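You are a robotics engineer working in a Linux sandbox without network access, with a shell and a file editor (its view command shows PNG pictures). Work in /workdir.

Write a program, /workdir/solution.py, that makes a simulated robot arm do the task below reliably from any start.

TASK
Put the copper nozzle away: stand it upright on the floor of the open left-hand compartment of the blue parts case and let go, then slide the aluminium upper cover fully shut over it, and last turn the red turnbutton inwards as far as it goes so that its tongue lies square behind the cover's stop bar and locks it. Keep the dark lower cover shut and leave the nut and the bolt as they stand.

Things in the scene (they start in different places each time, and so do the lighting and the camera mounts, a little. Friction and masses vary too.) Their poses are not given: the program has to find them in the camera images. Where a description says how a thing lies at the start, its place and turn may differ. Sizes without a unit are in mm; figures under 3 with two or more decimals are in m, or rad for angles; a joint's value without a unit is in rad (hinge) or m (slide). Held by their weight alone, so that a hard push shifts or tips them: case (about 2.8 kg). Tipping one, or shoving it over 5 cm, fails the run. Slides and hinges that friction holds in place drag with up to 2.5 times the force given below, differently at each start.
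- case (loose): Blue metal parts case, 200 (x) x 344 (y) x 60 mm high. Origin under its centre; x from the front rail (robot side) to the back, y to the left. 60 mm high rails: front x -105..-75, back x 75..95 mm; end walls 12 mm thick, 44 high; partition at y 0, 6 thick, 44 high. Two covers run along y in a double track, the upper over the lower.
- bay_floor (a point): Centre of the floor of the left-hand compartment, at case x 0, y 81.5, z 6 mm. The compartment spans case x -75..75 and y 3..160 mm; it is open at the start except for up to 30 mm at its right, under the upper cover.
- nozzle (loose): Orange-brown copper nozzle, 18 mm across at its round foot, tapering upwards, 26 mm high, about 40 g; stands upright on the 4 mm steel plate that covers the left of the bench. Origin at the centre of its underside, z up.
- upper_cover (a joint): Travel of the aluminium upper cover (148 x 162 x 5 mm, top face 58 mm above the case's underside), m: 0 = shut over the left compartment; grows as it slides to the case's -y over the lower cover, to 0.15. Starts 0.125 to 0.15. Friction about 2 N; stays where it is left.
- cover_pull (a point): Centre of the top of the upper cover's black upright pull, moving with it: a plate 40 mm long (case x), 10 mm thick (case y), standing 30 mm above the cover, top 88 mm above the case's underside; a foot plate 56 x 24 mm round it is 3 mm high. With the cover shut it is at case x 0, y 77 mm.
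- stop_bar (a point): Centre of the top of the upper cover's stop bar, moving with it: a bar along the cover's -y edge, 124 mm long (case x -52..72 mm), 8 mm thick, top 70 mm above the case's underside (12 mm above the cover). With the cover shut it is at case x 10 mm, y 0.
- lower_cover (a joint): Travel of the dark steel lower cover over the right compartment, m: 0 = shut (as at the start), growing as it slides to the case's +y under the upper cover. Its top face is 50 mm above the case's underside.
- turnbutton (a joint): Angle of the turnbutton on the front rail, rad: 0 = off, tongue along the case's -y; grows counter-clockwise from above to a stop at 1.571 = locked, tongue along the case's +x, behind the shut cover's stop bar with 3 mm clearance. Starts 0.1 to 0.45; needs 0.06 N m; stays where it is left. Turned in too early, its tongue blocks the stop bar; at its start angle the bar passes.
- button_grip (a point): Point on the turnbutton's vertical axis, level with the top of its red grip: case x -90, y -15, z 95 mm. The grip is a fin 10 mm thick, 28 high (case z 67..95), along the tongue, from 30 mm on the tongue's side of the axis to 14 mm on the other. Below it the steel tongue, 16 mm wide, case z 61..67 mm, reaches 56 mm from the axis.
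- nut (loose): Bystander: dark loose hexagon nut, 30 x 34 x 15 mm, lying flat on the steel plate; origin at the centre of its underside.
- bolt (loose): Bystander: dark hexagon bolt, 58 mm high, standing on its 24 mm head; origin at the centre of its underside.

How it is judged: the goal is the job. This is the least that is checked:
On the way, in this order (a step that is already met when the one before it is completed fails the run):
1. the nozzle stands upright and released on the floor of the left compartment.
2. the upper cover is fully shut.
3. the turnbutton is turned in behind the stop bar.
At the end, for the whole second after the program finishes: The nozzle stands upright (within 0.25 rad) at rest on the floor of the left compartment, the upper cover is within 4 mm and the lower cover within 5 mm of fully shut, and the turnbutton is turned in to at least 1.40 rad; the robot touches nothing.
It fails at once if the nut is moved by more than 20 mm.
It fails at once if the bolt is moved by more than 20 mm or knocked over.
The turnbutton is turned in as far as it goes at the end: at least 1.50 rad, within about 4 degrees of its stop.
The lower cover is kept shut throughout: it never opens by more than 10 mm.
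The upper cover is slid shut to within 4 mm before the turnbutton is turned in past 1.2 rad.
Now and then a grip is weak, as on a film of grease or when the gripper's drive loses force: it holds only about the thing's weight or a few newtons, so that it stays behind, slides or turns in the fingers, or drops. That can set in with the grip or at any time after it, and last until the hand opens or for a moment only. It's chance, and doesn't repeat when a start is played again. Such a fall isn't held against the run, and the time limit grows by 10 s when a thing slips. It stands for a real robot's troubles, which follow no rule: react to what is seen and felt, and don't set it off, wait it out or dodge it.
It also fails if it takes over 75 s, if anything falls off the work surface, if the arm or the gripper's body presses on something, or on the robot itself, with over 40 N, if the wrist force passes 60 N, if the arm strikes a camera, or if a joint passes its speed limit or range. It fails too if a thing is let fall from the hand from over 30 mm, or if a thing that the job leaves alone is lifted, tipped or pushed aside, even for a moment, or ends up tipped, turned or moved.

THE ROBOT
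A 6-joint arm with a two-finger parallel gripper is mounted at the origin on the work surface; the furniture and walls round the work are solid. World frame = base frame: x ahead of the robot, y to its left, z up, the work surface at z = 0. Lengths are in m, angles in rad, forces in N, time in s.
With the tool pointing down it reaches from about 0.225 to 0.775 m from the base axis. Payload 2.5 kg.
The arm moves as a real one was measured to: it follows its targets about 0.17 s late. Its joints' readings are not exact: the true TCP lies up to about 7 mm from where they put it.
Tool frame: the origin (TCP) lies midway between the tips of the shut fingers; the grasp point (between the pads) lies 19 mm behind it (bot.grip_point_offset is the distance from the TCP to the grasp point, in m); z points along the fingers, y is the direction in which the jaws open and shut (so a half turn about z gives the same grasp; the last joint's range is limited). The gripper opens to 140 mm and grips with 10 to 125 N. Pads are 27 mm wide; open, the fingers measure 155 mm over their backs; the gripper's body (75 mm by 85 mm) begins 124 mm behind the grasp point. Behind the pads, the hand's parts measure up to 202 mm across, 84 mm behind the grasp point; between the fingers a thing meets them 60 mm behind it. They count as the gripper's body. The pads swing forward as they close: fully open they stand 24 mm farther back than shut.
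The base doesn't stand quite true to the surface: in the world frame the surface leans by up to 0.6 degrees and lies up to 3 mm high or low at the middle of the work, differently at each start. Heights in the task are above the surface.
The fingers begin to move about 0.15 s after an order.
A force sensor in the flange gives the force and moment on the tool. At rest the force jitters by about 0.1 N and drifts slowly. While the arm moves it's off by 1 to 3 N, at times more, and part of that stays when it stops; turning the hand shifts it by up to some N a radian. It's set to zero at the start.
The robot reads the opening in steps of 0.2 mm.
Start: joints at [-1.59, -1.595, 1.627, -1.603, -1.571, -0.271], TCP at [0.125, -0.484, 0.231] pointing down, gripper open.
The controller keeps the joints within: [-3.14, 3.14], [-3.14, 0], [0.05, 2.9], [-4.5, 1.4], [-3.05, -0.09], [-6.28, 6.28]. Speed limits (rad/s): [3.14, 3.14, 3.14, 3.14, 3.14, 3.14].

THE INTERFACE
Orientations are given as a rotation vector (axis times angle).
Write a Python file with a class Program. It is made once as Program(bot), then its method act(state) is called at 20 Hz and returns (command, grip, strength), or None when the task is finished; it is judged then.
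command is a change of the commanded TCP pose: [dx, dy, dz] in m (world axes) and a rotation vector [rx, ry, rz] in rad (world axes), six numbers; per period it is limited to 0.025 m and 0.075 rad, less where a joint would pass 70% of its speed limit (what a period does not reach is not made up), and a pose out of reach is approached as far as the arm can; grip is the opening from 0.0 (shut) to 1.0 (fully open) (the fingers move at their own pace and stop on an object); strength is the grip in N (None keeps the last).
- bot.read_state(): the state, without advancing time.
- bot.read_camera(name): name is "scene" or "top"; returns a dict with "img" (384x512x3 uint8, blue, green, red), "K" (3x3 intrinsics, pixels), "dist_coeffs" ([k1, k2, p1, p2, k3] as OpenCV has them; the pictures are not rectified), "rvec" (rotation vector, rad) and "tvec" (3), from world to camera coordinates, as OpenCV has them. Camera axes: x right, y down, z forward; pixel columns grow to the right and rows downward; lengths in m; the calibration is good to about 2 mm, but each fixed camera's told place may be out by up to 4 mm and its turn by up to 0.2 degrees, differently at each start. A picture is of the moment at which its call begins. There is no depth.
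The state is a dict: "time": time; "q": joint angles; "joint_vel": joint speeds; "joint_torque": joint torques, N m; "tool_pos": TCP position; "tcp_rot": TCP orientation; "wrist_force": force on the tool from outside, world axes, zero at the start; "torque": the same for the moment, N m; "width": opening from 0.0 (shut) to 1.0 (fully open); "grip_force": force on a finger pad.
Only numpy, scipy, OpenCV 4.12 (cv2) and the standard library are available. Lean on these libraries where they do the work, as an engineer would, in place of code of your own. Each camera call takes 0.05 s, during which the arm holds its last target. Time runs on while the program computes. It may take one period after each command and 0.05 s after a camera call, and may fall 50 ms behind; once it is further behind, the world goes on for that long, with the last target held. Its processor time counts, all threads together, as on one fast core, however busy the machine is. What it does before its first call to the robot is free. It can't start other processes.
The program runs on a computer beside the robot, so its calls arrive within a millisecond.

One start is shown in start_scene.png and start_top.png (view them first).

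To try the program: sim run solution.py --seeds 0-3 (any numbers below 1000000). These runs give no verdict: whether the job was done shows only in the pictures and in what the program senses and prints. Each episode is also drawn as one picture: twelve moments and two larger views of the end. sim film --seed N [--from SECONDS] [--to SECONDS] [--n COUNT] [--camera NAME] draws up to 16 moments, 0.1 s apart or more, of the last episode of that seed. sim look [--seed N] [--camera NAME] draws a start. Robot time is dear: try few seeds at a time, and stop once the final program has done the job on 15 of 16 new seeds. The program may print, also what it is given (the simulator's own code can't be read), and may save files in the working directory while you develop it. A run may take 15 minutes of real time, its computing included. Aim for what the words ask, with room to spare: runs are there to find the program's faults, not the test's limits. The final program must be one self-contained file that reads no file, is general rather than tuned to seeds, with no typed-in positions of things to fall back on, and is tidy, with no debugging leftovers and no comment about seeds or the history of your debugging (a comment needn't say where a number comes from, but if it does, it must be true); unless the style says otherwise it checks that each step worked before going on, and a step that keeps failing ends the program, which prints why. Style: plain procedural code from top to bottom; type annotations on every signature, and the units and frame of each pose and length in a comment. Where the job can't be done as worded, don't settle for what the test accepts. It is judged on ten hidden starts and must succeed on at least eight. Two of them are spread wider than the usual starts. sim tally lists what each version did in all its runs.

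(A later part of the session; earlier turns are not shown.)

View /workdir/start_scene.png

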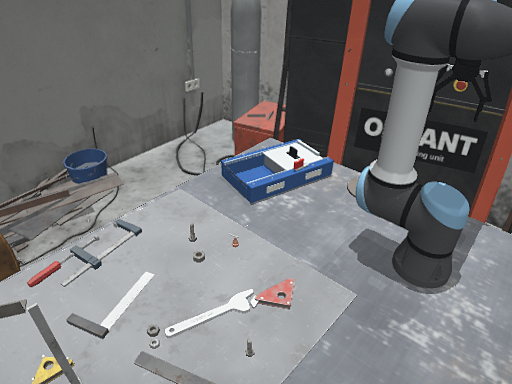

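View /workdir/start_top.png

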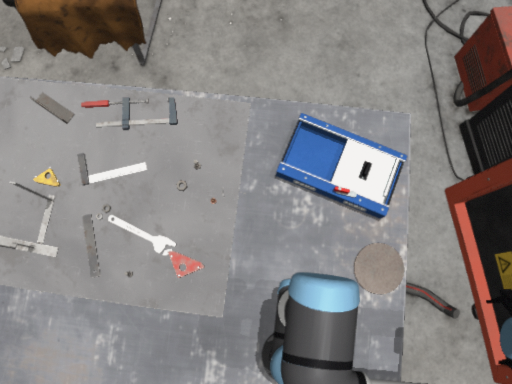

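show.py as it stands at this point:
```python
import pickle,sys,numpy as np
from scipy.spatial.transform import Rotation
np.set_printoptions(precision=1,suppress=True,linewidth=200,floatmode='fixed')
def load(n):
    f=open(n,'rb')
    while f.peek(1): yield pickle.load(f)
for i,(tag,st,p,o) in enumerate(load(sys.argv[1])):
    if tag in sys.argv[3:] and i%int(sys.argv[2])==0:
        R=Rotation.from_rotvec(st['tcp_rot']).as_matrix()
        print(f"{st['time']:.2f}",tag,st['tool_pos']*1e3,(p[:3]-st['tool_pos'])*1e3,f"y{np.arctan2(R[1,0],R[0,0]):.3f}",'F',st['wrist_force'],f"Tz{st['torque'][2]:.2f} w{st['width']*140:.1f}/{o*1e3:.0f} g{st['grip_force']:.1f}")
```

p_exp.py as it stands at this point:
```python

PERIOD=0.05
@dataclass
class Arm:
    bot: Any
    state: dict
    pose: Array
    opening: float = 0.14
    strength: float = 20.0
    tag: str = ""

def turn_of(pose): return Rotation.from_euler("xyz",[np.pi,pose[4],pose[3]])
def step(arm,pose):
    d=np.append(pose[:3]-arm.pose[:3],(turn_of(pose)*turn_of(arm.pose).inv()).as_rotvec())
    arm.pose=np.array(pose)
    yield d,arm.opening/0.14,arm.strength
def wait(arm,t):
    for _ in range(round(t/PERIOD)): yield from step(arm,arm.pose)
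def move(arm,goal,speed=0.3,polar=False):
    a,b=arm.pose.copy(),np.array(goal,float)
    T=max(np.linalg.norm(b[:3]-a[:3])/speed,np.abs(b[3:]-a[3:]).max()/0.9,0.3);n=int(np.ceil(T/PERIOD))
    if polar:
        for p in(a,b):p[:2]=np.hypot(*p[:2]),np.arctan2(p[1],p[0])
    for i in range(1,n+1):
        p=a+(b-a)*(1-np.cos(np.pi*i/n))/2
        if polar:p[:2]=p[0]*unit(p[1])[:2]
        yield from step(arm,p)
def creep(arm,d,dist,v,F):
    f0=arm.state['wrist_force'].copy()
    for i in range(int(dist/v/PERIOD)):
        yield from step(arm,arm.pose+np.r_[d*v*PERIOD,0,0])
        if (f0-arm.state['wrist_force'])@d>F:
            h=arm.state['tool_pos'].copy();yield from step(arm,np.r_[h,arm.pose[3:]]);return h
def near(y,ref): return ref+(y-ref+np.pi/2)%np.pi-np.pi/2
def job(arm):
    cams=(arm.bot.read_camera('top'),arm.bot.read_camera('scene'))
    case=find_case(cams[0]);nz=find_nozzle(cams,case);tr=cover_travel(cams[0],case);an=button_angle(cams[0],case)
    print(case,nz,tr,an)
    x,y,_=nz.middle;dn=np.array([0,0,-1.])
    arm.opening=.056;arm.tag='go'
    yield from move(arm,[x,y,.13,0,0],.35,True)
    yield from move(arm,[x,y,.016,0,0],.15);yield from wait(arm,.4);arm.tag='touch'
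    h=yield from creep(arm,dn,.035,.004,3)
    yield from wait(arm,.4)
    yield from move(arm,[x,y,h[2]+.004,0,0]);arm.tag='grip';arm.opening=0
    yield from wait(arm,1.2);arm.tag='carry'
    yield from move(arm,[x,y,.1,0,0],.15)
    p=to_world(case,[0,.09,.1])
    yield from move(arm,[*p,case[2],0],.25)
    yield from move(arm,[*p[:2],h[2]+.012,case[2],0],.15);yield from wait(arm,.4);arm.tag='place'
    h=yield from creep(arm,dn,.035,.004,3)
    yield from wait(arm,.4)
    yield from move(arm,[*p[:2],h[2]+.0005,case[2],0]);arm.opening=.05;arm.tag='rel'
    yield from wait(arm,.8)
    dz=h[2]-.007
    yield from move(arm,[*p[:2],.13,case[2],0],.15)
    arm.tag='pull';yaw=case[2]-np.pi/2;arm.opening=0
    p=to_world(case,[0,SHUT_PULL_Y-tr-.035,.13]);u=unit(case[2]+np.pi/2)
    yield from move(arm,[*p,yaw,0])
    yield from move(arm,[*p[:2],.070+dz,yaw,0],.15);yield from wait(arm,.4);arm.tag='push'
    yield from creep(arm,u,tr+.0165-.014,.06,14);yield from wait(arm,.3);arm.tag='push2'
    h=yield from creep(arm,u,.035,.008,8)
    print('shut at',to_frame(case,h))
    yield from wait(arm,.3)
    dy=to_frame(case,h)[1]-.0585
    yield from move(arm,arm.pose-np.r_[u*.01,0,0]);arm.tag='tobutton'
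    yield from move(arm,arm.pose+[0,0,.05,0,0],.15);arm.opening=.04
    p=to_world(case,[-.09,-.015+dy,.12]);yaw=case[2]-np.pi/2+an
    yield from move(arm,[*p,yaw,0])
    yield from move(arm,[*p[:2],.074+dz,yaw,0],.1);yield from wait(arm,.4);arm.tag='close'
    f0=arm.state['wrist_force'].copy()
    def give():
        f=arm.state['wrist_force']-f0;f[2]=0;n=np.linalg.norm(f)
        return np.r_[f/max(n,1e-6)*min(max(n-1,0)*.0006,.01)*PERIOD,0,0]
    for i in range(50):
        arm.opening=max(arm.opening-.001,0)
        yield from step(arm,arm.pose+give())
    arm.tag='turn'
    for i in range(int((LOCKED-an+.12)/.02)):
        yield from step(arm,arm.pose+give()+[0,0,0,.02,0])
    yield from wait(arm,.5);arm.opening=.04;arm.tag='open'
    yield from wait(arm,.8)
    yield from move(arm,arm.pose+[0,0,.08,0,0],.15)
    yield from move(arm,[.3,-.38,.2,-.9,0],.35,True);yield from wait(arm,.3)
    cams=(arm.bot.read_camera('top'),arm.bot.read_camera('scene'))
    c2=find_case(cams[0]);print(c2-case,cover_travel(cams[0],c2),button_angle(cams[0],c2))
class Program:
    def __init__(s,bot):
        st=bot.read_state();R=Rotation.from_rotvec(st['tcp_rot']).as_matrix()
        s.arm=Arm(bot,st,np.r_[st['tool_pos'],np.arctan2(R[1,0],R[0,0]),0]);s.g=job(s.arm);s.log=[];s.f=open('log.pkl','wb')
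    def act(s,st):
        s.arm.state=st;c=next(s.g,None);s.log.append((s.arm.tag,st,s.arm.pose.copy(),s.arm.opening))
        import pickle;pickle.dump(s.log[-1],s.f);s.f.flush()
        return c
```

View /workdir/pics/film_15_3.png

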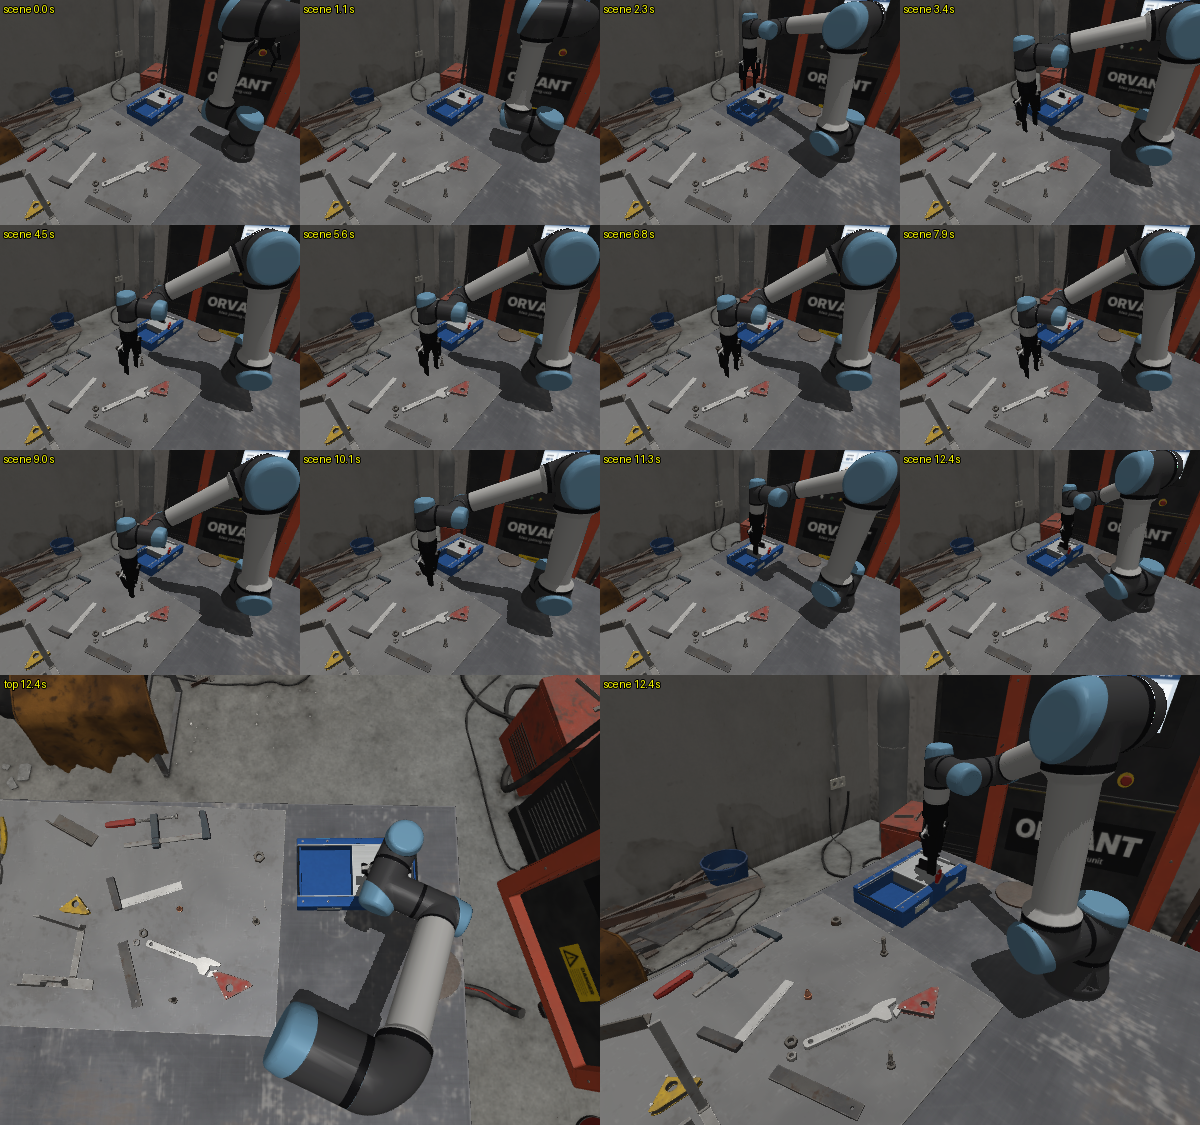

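```bash
cd /workdir; python3 - <<'E'
s=open('p_exp.py').read()
s=s.replace("    T=max(np.linalg.norm(b[:3]-a[:3])/speed,","    T=max(np.linalg.norm(b[:3]-a[:3])*(1.2 if polar else 1)/speed,").replace(".35,True",".3,True").replace("/0.9,0.3)","/0.8,0.3)")
s=s.replace("dn,.035,.004,3)","dn,.035,.010,3)")
s=s.replace("h=arm.state['tool_pos'].copy();yield from step(arm,np.r_[h,arm.pose[3:]])","h=arm.state['tool_pos'].copy();yield from step(arm,np.r_[h-d*.001,arm.pose[3:]])")
s=s.replace("    yield from wait(arm,.4)\n    yield from move(arm,[x,y,h[2]+.004","    yield from move(arm,[x,y,h[2]+.003")
open('p_exp.py','w').write(s)
E
cat p_vision.py p_exp.py > exp.py; sim run exp.py --seeds 3; python3 show.py log.pkl 3 touch grip carry place rel push push2 close turn open| cut -c1-130
```

```text
seed 3: stopped at 24.77 s: the program stopped with an error, or used up its computing time (24.77 s, 0.07 s of it while the program computed)
  peaks (forces smoothed over 0.04 s; joint_speed as a share of its limit): {'wrist_N': 10.91, 'joint_speed': 0.3}
  printed:
    Traceback (most recent call last):
      File "/workdir/exp.py", line 343, in act
        s.arm.state=st;c=next(s.g,None);s.log.append((s.arm.tag,st,s.arm.pose.copy(),s.arm.opening))
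                         ~~~~^^^^^^^^^^
      File "/workdir/exp.py", line 314, in job
        print('shut at',to_frame(case,h))
                        ~~~~~~~~^^^^^^^^
      File "/workdir/exp.py", line 72, in to_frame
        return Rotation.from_euler("z", -frame[2]).apply(point - [frame[0], frame[1], 0.0])
                                                         ~~~~~~^~~~~~~~~~~~~~~~~~~~~~~~~~~
    TypeError: unsupported operand type(s) for -: 'NoneType' and 'list'
    nozzle 0.9778367578983307 None
    [ 0.54805368 -0.02869724  0.0199162 ] Nozzle(middle=array([0.43803329, 0.48088316, 0.0137251 ]), heading=None) 0.14049999999999996 0.3399999999999997
seed 3 drawn, picture: /workdir/pics/film_17_3.png
1 run
5.57 touch [438.0 480.9  16.0] [ 0.0 -0.0 -1.5] y0.000 F [-1.4  0.1 -0.0] Tz-0.01 w55.9/56 g0.0
5.72 touch [438.0 480.9  15.0] [ 0.0 -0.0 -2.0] y0.000 F [-1.4  0.1  0.3] Tz0.00 w55.9/56 g0.0
5.87 touch [438.0 480.9  13.5] [ 0.0 -0.0 -2.0] y-0.000 F [-1.2  0.1 -0.0] Tz0.01 w55.9/56 g0.0
6.02 touch [438.0 480.9  12.1] [ 0.0 -0.0 -2.1] y-0.000 F [-1.4  0.4 -0.4] Tz0.01 w55.9/56 g0.0
6.17 touch [438.0 480.9  10.6] [ 0.0 -0.0 -2.1] y-0.000 F [-1.5  0.4  0.1] Tz-0.01 w55.9/56 g0.0
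6.32 touch [438.0 480.9   9.1] [ 0.0  0.0 -2.1] y-0.000 F [-1.5  0.2  0.0] Tz0.00 w55.9/56 g0.0
6.47 touch [438.0 480.9   7.6] [ 0.0  0.0 -2.1] y-0.000 F [-1.4  0.2  0.1] Tz-0.00 w55.9/56 g0.0
6.62 touch [438.0 480.9   6.1] [ 0.0  0.0 -2.1] y-0.000 F [-1.3  0.3  0.4] Tz0.00 w55.9/56 g0.0
6.77 touch [438.1 481.0   5.5] [-0.0 -0.1  1.5] y0.000 F [-3.2 -1.5  4.7] Tz0.04 w55.9/56 g2.4
6.92 touch [438.0 480.9   6.6] [ 0.0 -0.0  1.9] y-0.000 F [-1.3  0.0 -0.3] Tz0.00 w55.9/56 g0.0
7.07 grip [438.0 480.9   7.9] [ 0.0 -0.0  0.7] y-0.000 F [-1.7 -0.3  0.1] Tz-0.00 w55.9/0 g0.0
7.22 grip [438.1 480.9   8.5] [-0.0 -0.0  0.1] y-0.000 F [-1.4 -0.4 -0.7] Tz0.00 w46.0/0 g0.0
7.37 grip [438.1 480.9   8.6] [-0.0 -0.0 -0.0] y-0.000 F [-1.5  0.1  0.3] Tz-0.00 w15.6/0 g21.8
7.52 grip [438.0 480.9   8.6] [ 0.0 -0.0 -0.0] y-0.000 F [-1.5 -0.2 -0.1] Tz-0.01 w15.6/0 g21.8
7.67 grip [438.0 480.9   8.6] [-0.0 -0.0 -0.0] y-0.000 F [-1.6  0.0 -0.1] Tz0.00 w15.6/0 g21.8
7.82 grip [438.0 480.9   8.6] [ 0.0 -0.0 -0.0] y-0.000 F [-1.3 -0.1  0.1] Tz-0.00 w15.6/0 g21.8
7.97 grip [438.0 480.9   8.6] [ 0.0 -0.0 -0.0] y0.000 F [-1.3 -0.1 -0.0] Tz-0.01 w15.6/0 g21.8
8.12 grip [438.0 480.9   8.6] [-0.0 -0.0 -0.0] y0.000 F [-1.5 -0.6 -0.2] Tz-0.00 w15.6/0 g21.8
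8.27 carry [438.0 480.9   8.6] [-0.0 -0.0  5.2] y-0.000 F [-1.3 -0.2 -0.2] Tz-0.01 w15.6/0 g21.8
8.42 carry [437.8 480.7  12.0] [ 0.2  0.2 26.0] y-0.000 F [-1.7 -0.4 -2.2] Tz-0.00 w15.6/0 g21.7
8.57 carry [437.9 480.8  29.8] [ 0.1  0.1 40.7] y-0.000 F [-1.0  0.2 -2.0] Tz-0.00 w15.6/0 g21.7
8.72 carry [438.2 481.0  58.7] [-0.2 -0.2 36.0] y-0.000 F [-1.9  0.0 -1.3] Tz-0.01 w15.6/0 g21.7
8.87 carry [438.4 481.2  85.2] [-0.1 -1.1 14.8] y0.000 F [-2.1 -0.2 -0.3] Tz-0.00 w15.6/0 g21.7
9.02 carry [438.5 480.2  97.2] [  3.0 -12.7   2.8] y0.000 F [-1.4  0.5 -0.5] Tz-0.00 w15.6/0 g21.7
9.17 carry [440.5 471.4  99.5] [  7.9 -30.6   0.5] y0.001 F [-1.5  1.3 -0.2] Tz0.01 w15.6/0 g21.7
9.32 carry [446.2 449.8  99.9] [ 12.2 -47.9   0.1] y0.002 F [-2.1  0.3 -0.8] Tz0.00 w15.6/0 g21.7
9.47 carry [455.3 415.5 100.0] [ 15.5 -61.9  -0.0] y0.004 F [-1.9  0.4 -0.0] Tz0.00 w15.6/0 g21.7
9.62 carry [467.2 370.8 100.1] [ 17.7 -71.6  -0.1] y0.006 F [-2.0  0.4 -0.2] Tz0.00 w15.6/0 g21.7
9.77 carry [480.9 319.0 100.1] [ 18.5 -76.1  -0.1] y0.008 F [-1.2  0.9  0.1] Tz-0.00 w15.6/0 g21.7
9.92 carry [495.2 263.8 100.1] [ 18.2 -75.2  -0.1] y0.010 F [-1.3  0.3 -0.2] Tz-0.01 w15.6/0 g21.7
10.07 carry [509.3 209.2 100.1] [ 16.6 -68.9  -0.1] y0.013 F [-1.1  0.9 -0.9] Tz-0.00 w15.6/0 g21.7
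10.22 carry [522.1 158.9 100.1] [ 13.8 -57.6  -0.1] y0.015 F [-1.4 -0.6 -0.7] Tz-0.01 w15.6/0 g21.7
10.37 carry [532.6 116.7 100.0] [ 10.2 -42.1   0.0] y0.017 F [-2.6  0.2 -1.2] Tz-0.00 w15.6/0 g21.7
10.52 carry [540.3  85.6 100.0] [  5.7 -23.5   0.0] y0.018 F [-1.7 -0.6 -0.6] Tz0.01 w15.6/0 g21.7
10.67 carry [544.7  67.9  99.9] [ 1.6 -6.6 -6.5] y0.019 F [-1.4 -1.0 -0.8] Tz0.01 w15.6/0 g21.7
10.82 carry [546.2  62.4  95.5] [  0.0  -1.1 -30.8] y0.020 F [-1.4  0.2  1.1] Tz0.00 w15.6/0 g21.7
10.97 carry [546.7  61.4  74.2] [ -0.5  -0.1 -42.4] y0.020 F [-1.4 -0.0  0.3] Tz-0.00 w15.6/0 g21.7
11.12 carry [546.6  61.3  43.7] [ -0.3   0.0 -26.1] y0.020 F [-1.0  0.3 -1.5] Tz0.01 w15.6/0 g21.7
11.27 carry [546.0  61.3  23.5] [ 0.3 -0.0 -6.0] y0.020 F [-1.9 -0.0 -2.0] Tz0.00 w15.6/0 g21.7
11.42 carry [546.1  61.3  18.5] [ 0.1 -0.0 -0.9] y0.020 F [-1.5 -0.2 -0.7] Tz-0.01 w15.6/0 g21.7
11.57 place [546.2  61.3  17.7] [ 0.1  0.0 -0.6] y0.020 F [-1.9  0.2 -0.6] Tz0.00 w15.6/0 g21.7
11.72 place [546.2  61.3  17.3] [ 0.0  0.0 -1.7] y0.020 F [-1.7  0.4 -0.6] Tz-0.01 w15.6/0 g21.7
11.87 place [546.2  61.3  16.0] [ 0.0  0.0 -2.0] y0.020 F [-1.4 -0.2 -0.8] Tz-0.00 w15.6/0 g21.7
12.02 place [546.2  61.3  14.6] [ 0.0  0.0 -2.0] y0.020 F [-1.6  0.0 -0.5] Tz0.01 w15.6/0 g21.7
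12.17 place [546.2  61.3  13.1] [ 0.0 -0.0 -2.0] y0.020 F [-1.3 -0.3 -0.6] Tz-0.00 w15.6/0 g21.7
12.32 place [546.2  61.3  11.6] [ 0.1 -0.0 -2.0] y0.020 F [-1.4  0.1 -0.6] Tz-0.01 w15.6/0 g21.7
12.47 place [546.2  61.3  10.1] [ 0.0 -0.0 -2.0] y0.020 F [-1.7 -0.4 -0.4] Tz-0.02 w15.6/0 g21.7
12.62 place [546.7  61.2   9.2] [-0.3  0.0  1.1] y0.020 F [-3.2  0.4 12.4] Tz-0.01 w15.6/0 g22.6
12.77 place [546.4  61.2   9.8] [-0.0  0.0  0.6] y0.020 F [-1.6  0.0 -0.3] Tz0.00 w15.6/0 g21.7
12.92 place [546.4  61.2  10.2] [0.0 0.0 0.1] y0.020 F [-1.3  0.3 -0.5] Tz-0.01 w15.6/0 g21.7
13.07 place [546.4  61.3  10.3] [ 0.0  0.0 -0.1] y0.020 F [-1.8  0.5 -1.0] Tz-0.00 w15.6/0 g21.7
13.22 place [546.4  61.3  10.2] [-0.1  0.0 -0.4] y0.020 F [-1.6 -0.2 -0.5] Tz-0.00 w15.6/0 g21.7
13.37 rel [546.3  61.3   9.9] [-0.0  0.0 -0.1] y0.020 F [-1.7  0.3 -0.8] Tz0.01 w15.6/50 g21.7
13.52 rel [546.2  61.3   9.8] [ 0.0  0.0 -0.0] y0.020 F [-1.6 -0.1 -0.1] Tz0.00 w25.5/50 g0.0
13.67 rel [546.2  61.3   9.8] [ 0.0  0.0 -0.0] y0.020 F [-1.5  0.4 -0.4] Tz-0.00 w49.9/50 g0.0
13.82 rel [546.2  61.3   9.8] [0.0 0.0 0.0] y0.020 F [-1.3 -0.1 -0.2] Tz-0.01 w49.9/50 g0.0
13.97 rel [546.3  61.3   9.8] [0.0 0.0 0.0] y0.020 F [-1.4  0.0 -0.5] Tz0.00 w49.9/50 g0.0
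14.12 rel [546.2  61.3   9.8] [0.0 0.0 1.0] y0.020 F [-1.3  0.4 -0.3] Tz-0.00 w49.9/50 g0.0
14.27 rel [546.1  61.3  10.7] [ 0.1 -0.0 14.8] y0.020 F [-2.0  0.3 -1.2] Tz-0.01 w49.9/50 g0.0
14.42 rel [546.0  61.3  20.7] [ 0.2 -0.0 32.7] y0.020 F [-1.5 -0.0 -1.1] Tz-0.01 w49.9/50 g0.0
14.57 rel [546.3  61.3  43.7] [-0.1  0.0 42.6] y0.020 F [-1.3 -0.4 -1.1] Tz0.00 w49.9/50 g0.0
14.72 rel [546.7  61.2  74.3] [-0.4  0.1 40.0] y0.020 F [-2.3  0.1 -0.1] Tz0.00 w49.9/50 g0.0
14.87 rel [546.8  61.2 103.5] [-0.5  0.1 25.5] y0.020 F [-2.2 -0.4  0.1] Tz-0.00 w49.9/50 g0.0
17.87 push [ 550.0 -126.6   72.4] [-0.2  8.5 -0.1] y-1.551 F [-0.1 -0.6 -0.2] Tz0.00 w0.0/0 g0.0
18.02 push [ 549.9 -120.9   72.3] [-0.2 11.7  0.0] y-1.551 F [-0.1 -1.3 -0.1] Tz-0.00 w0.0/0 g0.0
18.17 push [ 549.7 -112.4   72.3] [-0.2 12.3  0.0] y-1.551 F [ 0.6 -1.1 -0.3] Tz-0.00 w0.0/0 g0.0
18.32 push [ 549.6 -103.9   72.4] [-0.3 12.7 -0.0] y-1.551 F [ 0.8 -2.8 -0.6] Tz0.01 w-0.0/0 g1.3
18.47 push [549.4 -94.9  72.4] [-0.3 12.7 -0.0] y-1.551 F [ 0.1 -2.9 -1.0] Tz0.03 w0.0/0 g1.3
18.62 push [549.2 -86.0  72.4] [-0.3 12.8 -0.0] y-1.551 F [ 0.7 -2.7 -0.6] Tz0.02 w0.0/0 g1.3
18.77 push [549.0 -76.9  72.4] [-0.3 12.8 -0.1] y-1.551 F [-0.1 -2.8 -0.3] Tz0.01 w0.0/0 g1.3
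18.92 push [548.9 -67.9  72.4] [-0.3 12.8 -0.1] y-1.551 F [ 0.1 -3.2  0.4] Tz0.03 w0.0/0 g1.3
19.07 push [548.7 -59.0  72.4] [-0.3 12.8 -0.1] y-1.551 F [ 0.3 -3.2 -0.1] Tz0.03 w0.0/0 g1.3
19.22 push [548.5 -50.0  72.4] [-0.3 12.8 -0.1] y-1.551 F [-0.5 -3.1  0.4] Tz0.03 w0.0/0 g1.3
19.37 push [548.3 -41.0  72.4] [-0.3 12.8 -0.1] y-1.551 F [-0.6 -3.3  0.6] Tz0.02 w0.0/0 g1.3
19.52 push [548.2 -32.0  72.5] [-0.3 12.8 -0.1] y-1.551 F [-0.3 -3.4  1.0] Tz0.03 w0.0/0 g1.3
19.67 push [548.0 -23.0  72.5] [-0.3 12.8 -0.1] y-1.551 F [-0.5 -2.8  1.4] Tz0.04 w0.0/0 g1.3
19.82 push [547.8 -14.0  72.5] [-0.3 12.8 -0.2] y-1.551 F [-0.4 -3.5  1.8] Tz0.04 w0.0/0 g1.3
19.97 push [547.6  -5.0  72.5] [-0.3 12.8 -0.2] y-1.551 F [-1.5 -3.1  2.2] Tz0.05 w0.0/0 g1.3
20.12 push [547.5   4.0  72.5] [-0.3  9.8 -0.2] y-1.551 F [-0.9 -3.6  1.3] Tz0.03 w0.0/0 g1.3
20.27 push [547.3  11.2  72.5] [-0.1  2.6 -0.2] y-1.551 F [-0.9 -2.9  1.6] Tz0.03 w0.0/0 g1.2
20.42 push2 [547.3  13.1  72.5] [-0.1  1.1 -0.2] y-1.551 F [-0.6 -2.8  1.2] Tz0.03 w0.0/0 g1.2
20.57 push2 [547.3  13.6  72.5] [-0.1  1.8 -0.2] y-1.551 F [-0.5 -2.9  1.8] Tz0.02 w0.0/0 g1.2
20.72 push2 [547.2  14.6  72.5] [-0.1  2.0 -0.2] y-1.551 F [-1.1 -3.0  1.9] Tz0.04 w0.0/0 g1.2
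20.87 push2 [547.2  15.8  72.5] [-0.1  2.0 -0.2] y-1.551 F [-0.3 -2.8  2.0] Tz0.03 w0.0/0 g1.2
21.02 push2 [547.2  17.0  72.5] [-0.1  2.0 -0.2] y-1.551 F [-0.8 -2.5  1.2] Tz0.03 w0.0/0 g1.2
21.17 push2 [547.2  18.2  72.5] [-0.1  2.0 -0.2] y-1.551 F [-0.5 -3.0  2.0] Tz0.02 w0.0/0 g1.2
21.32 push2 [547.2  19.4  72.5] [-0.1  2.0 -0.2] y-1.551 F [-0.5 -2.9  1.8] Tz0.03 w0.0/0 g1.2
21.47 push2 [547.1  20.6  72.5] [-0.1  2.0 -0.2] y-1.551 F [-0.5 -2.7  1.8] Tz0.03 w0.0/0 g1.2
21.62 push2 [547.1  21.8  72.5] [-0.1  2.0 -0.2] y-1.551 F [-0.7 -3.3  1.6] Tz0.03 w0.0/0 g1.2
21.77 push2 [547.1  23.0  72.5] [-0.1  2.0 -0.2] y-1.551 F [-0.5 -2.9  2.3] Tz0.03 w0.0/0 g1.2
21.92 push2 [547.1  24.2  72.5] [-0.1  2.0 -0.2] y-1.551 F [-0.4 -3.2  1.9] Tz0.03 w0.0/0 g1.2
22.07 push2 [547.0  25.4  72.5] [-0.1  2.0 -0.2] y-1.551 F [-0.4 -2.6  1.7] Tz0.03 w0.0/0 g1.2
22.22 push2 [547.0  26.6  72.5] [-0.1  2.0 -0.2] y-1.551 F [-0.9 -3.1  1.7] Tz0.03 w0.0/0 g1.2
22.37 push2 [547.0  27.8  72.5] [-0.1  2.0 -0.2] y-1.551 F [-0.4 -2.7  1.8] Tz0.04 w0.0/0 g1.2
22.52 push2 [547.0  29.0  72.5] [-0.1  2.0 -0.2] y-1.551 F [-0.4 -3.1  1.9] Tz0.02 w0.0/0 g1.2
22.67 push2 [546.9  30.2  72.5] [-0.1  2.0 -0.2] y-1.551 F [-0.5 -2.9  2.2] Tz0.03 w0.0/0 g1.2
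22.82 push2 [546.9  31.4  72.5] [-0.1  2.0 -0.2] y-1.551 F [-0.5 -2.9  1.7] Tz0.03 w0.0/0 g1.2
22.97 push2 [546.9  32.6  72.5] [-0.1  2.0 -0.2] y-1.551 F [-0.1 -3.0  2.0] Tz0.04 w0.0/0 g1.2
23.12 push2 [546.9  33.4  72.5] [-0.1  2.4 -0.2] y-1.551 F [ 0.2 -5.9  0.9] Tz0.05 w0.0/0 g2.7
23.27 push2 [546.9  34.6  72.5] [-0.2  2.4 -0.2] y-1.551 F [ 0.4 -5.5  1.2] Tz0.03 w0.0/0 g2.6
23.42 push2 [546.9  35.8  72.5] [-0.2  2.4 -0.2] y-1.551 F [ 0.4 -5.8  1.1] Tz0.03 w0.0/0 g2.5
23.57 push2 [546.9  37.0  72.5] [-0.2  2.4 -0.2] y-1.551 F [ 0.4 -5.4  1.2] Tz0.04 w0.0/0 g2.6
23.72 push2 [546.9  38.2  72.5] [-0.2  2.4 -0.2] y-1.551 F [ 0.1 -5.4  1.1] Tz0.04 w0.0/0 g2.6
23.87 push2 [546.8  39.4  72.5] [-0.2  2.4 -0.2] y-1.551 F [ 0.3 -5.4  1.6] Tz0.03 w0.0/0 g2.6
24.02 push2 [546.8  40.6  72.5] [-0.2  2.4 -0.2] y-1.551 F [ 0.5 -5.5  1.5] Tz0.03 w0.0/0 g2.6
24.17 push2 [546.8  41.8  72.6] [-0.2  2.4 -0.2] y-1.551 F [ 0.4 -6.1  1.2] Tz0.03 w0.0/0 g2.6
24.32 push2 [546.8  43.0  72.5] [-0.2  2.4 -0.2] y-1.551 F [ 0.3 -5.7  1.6] Tz0.02 w0.0/0 g2.6
24.47 push2 [546.8  44.2  72.6] [-0.2  2.4 -0.2] y-1.551 F [ 0.2 -5.9  2.0] Tz0.04 w0.0/0 g2.6
24.62 push2 [546.7  45.4  72.6] [-0.2  2.4 -0.2] y-1.551 F [ 0.4 -5.6  1.8] Tz0.04 w0.0/0 g2.6
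```

View /workdir/pics/film_17_3.png

```bash
cd /workdir; sim film --seed 3 --from 21.5 --to 24.7 --n 4 --camera top
```

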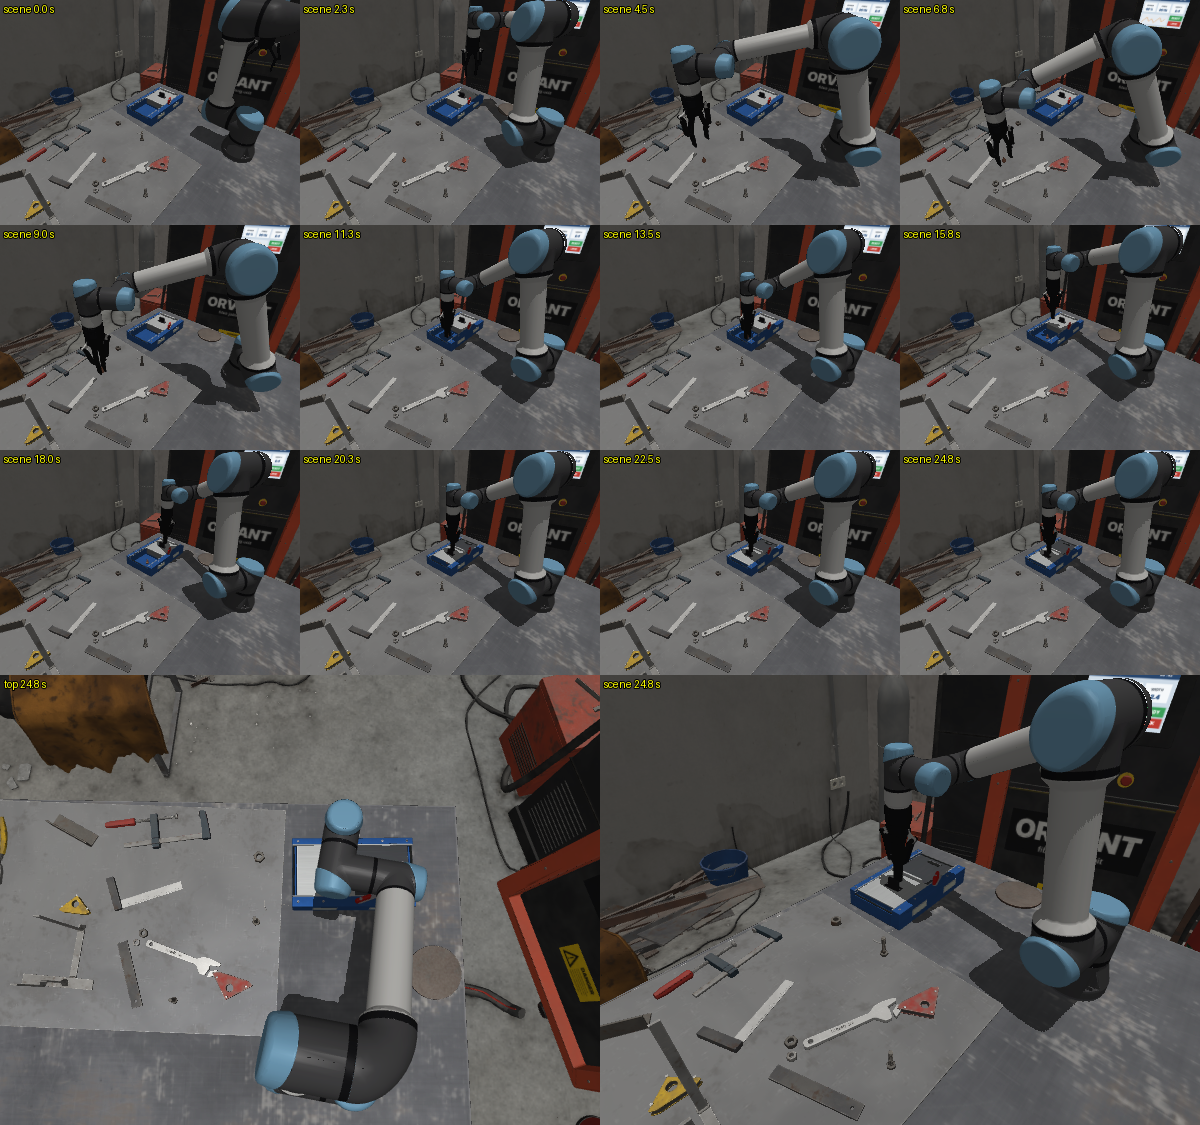

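```text
picture: /workdir/pics/part_0_3.png
```

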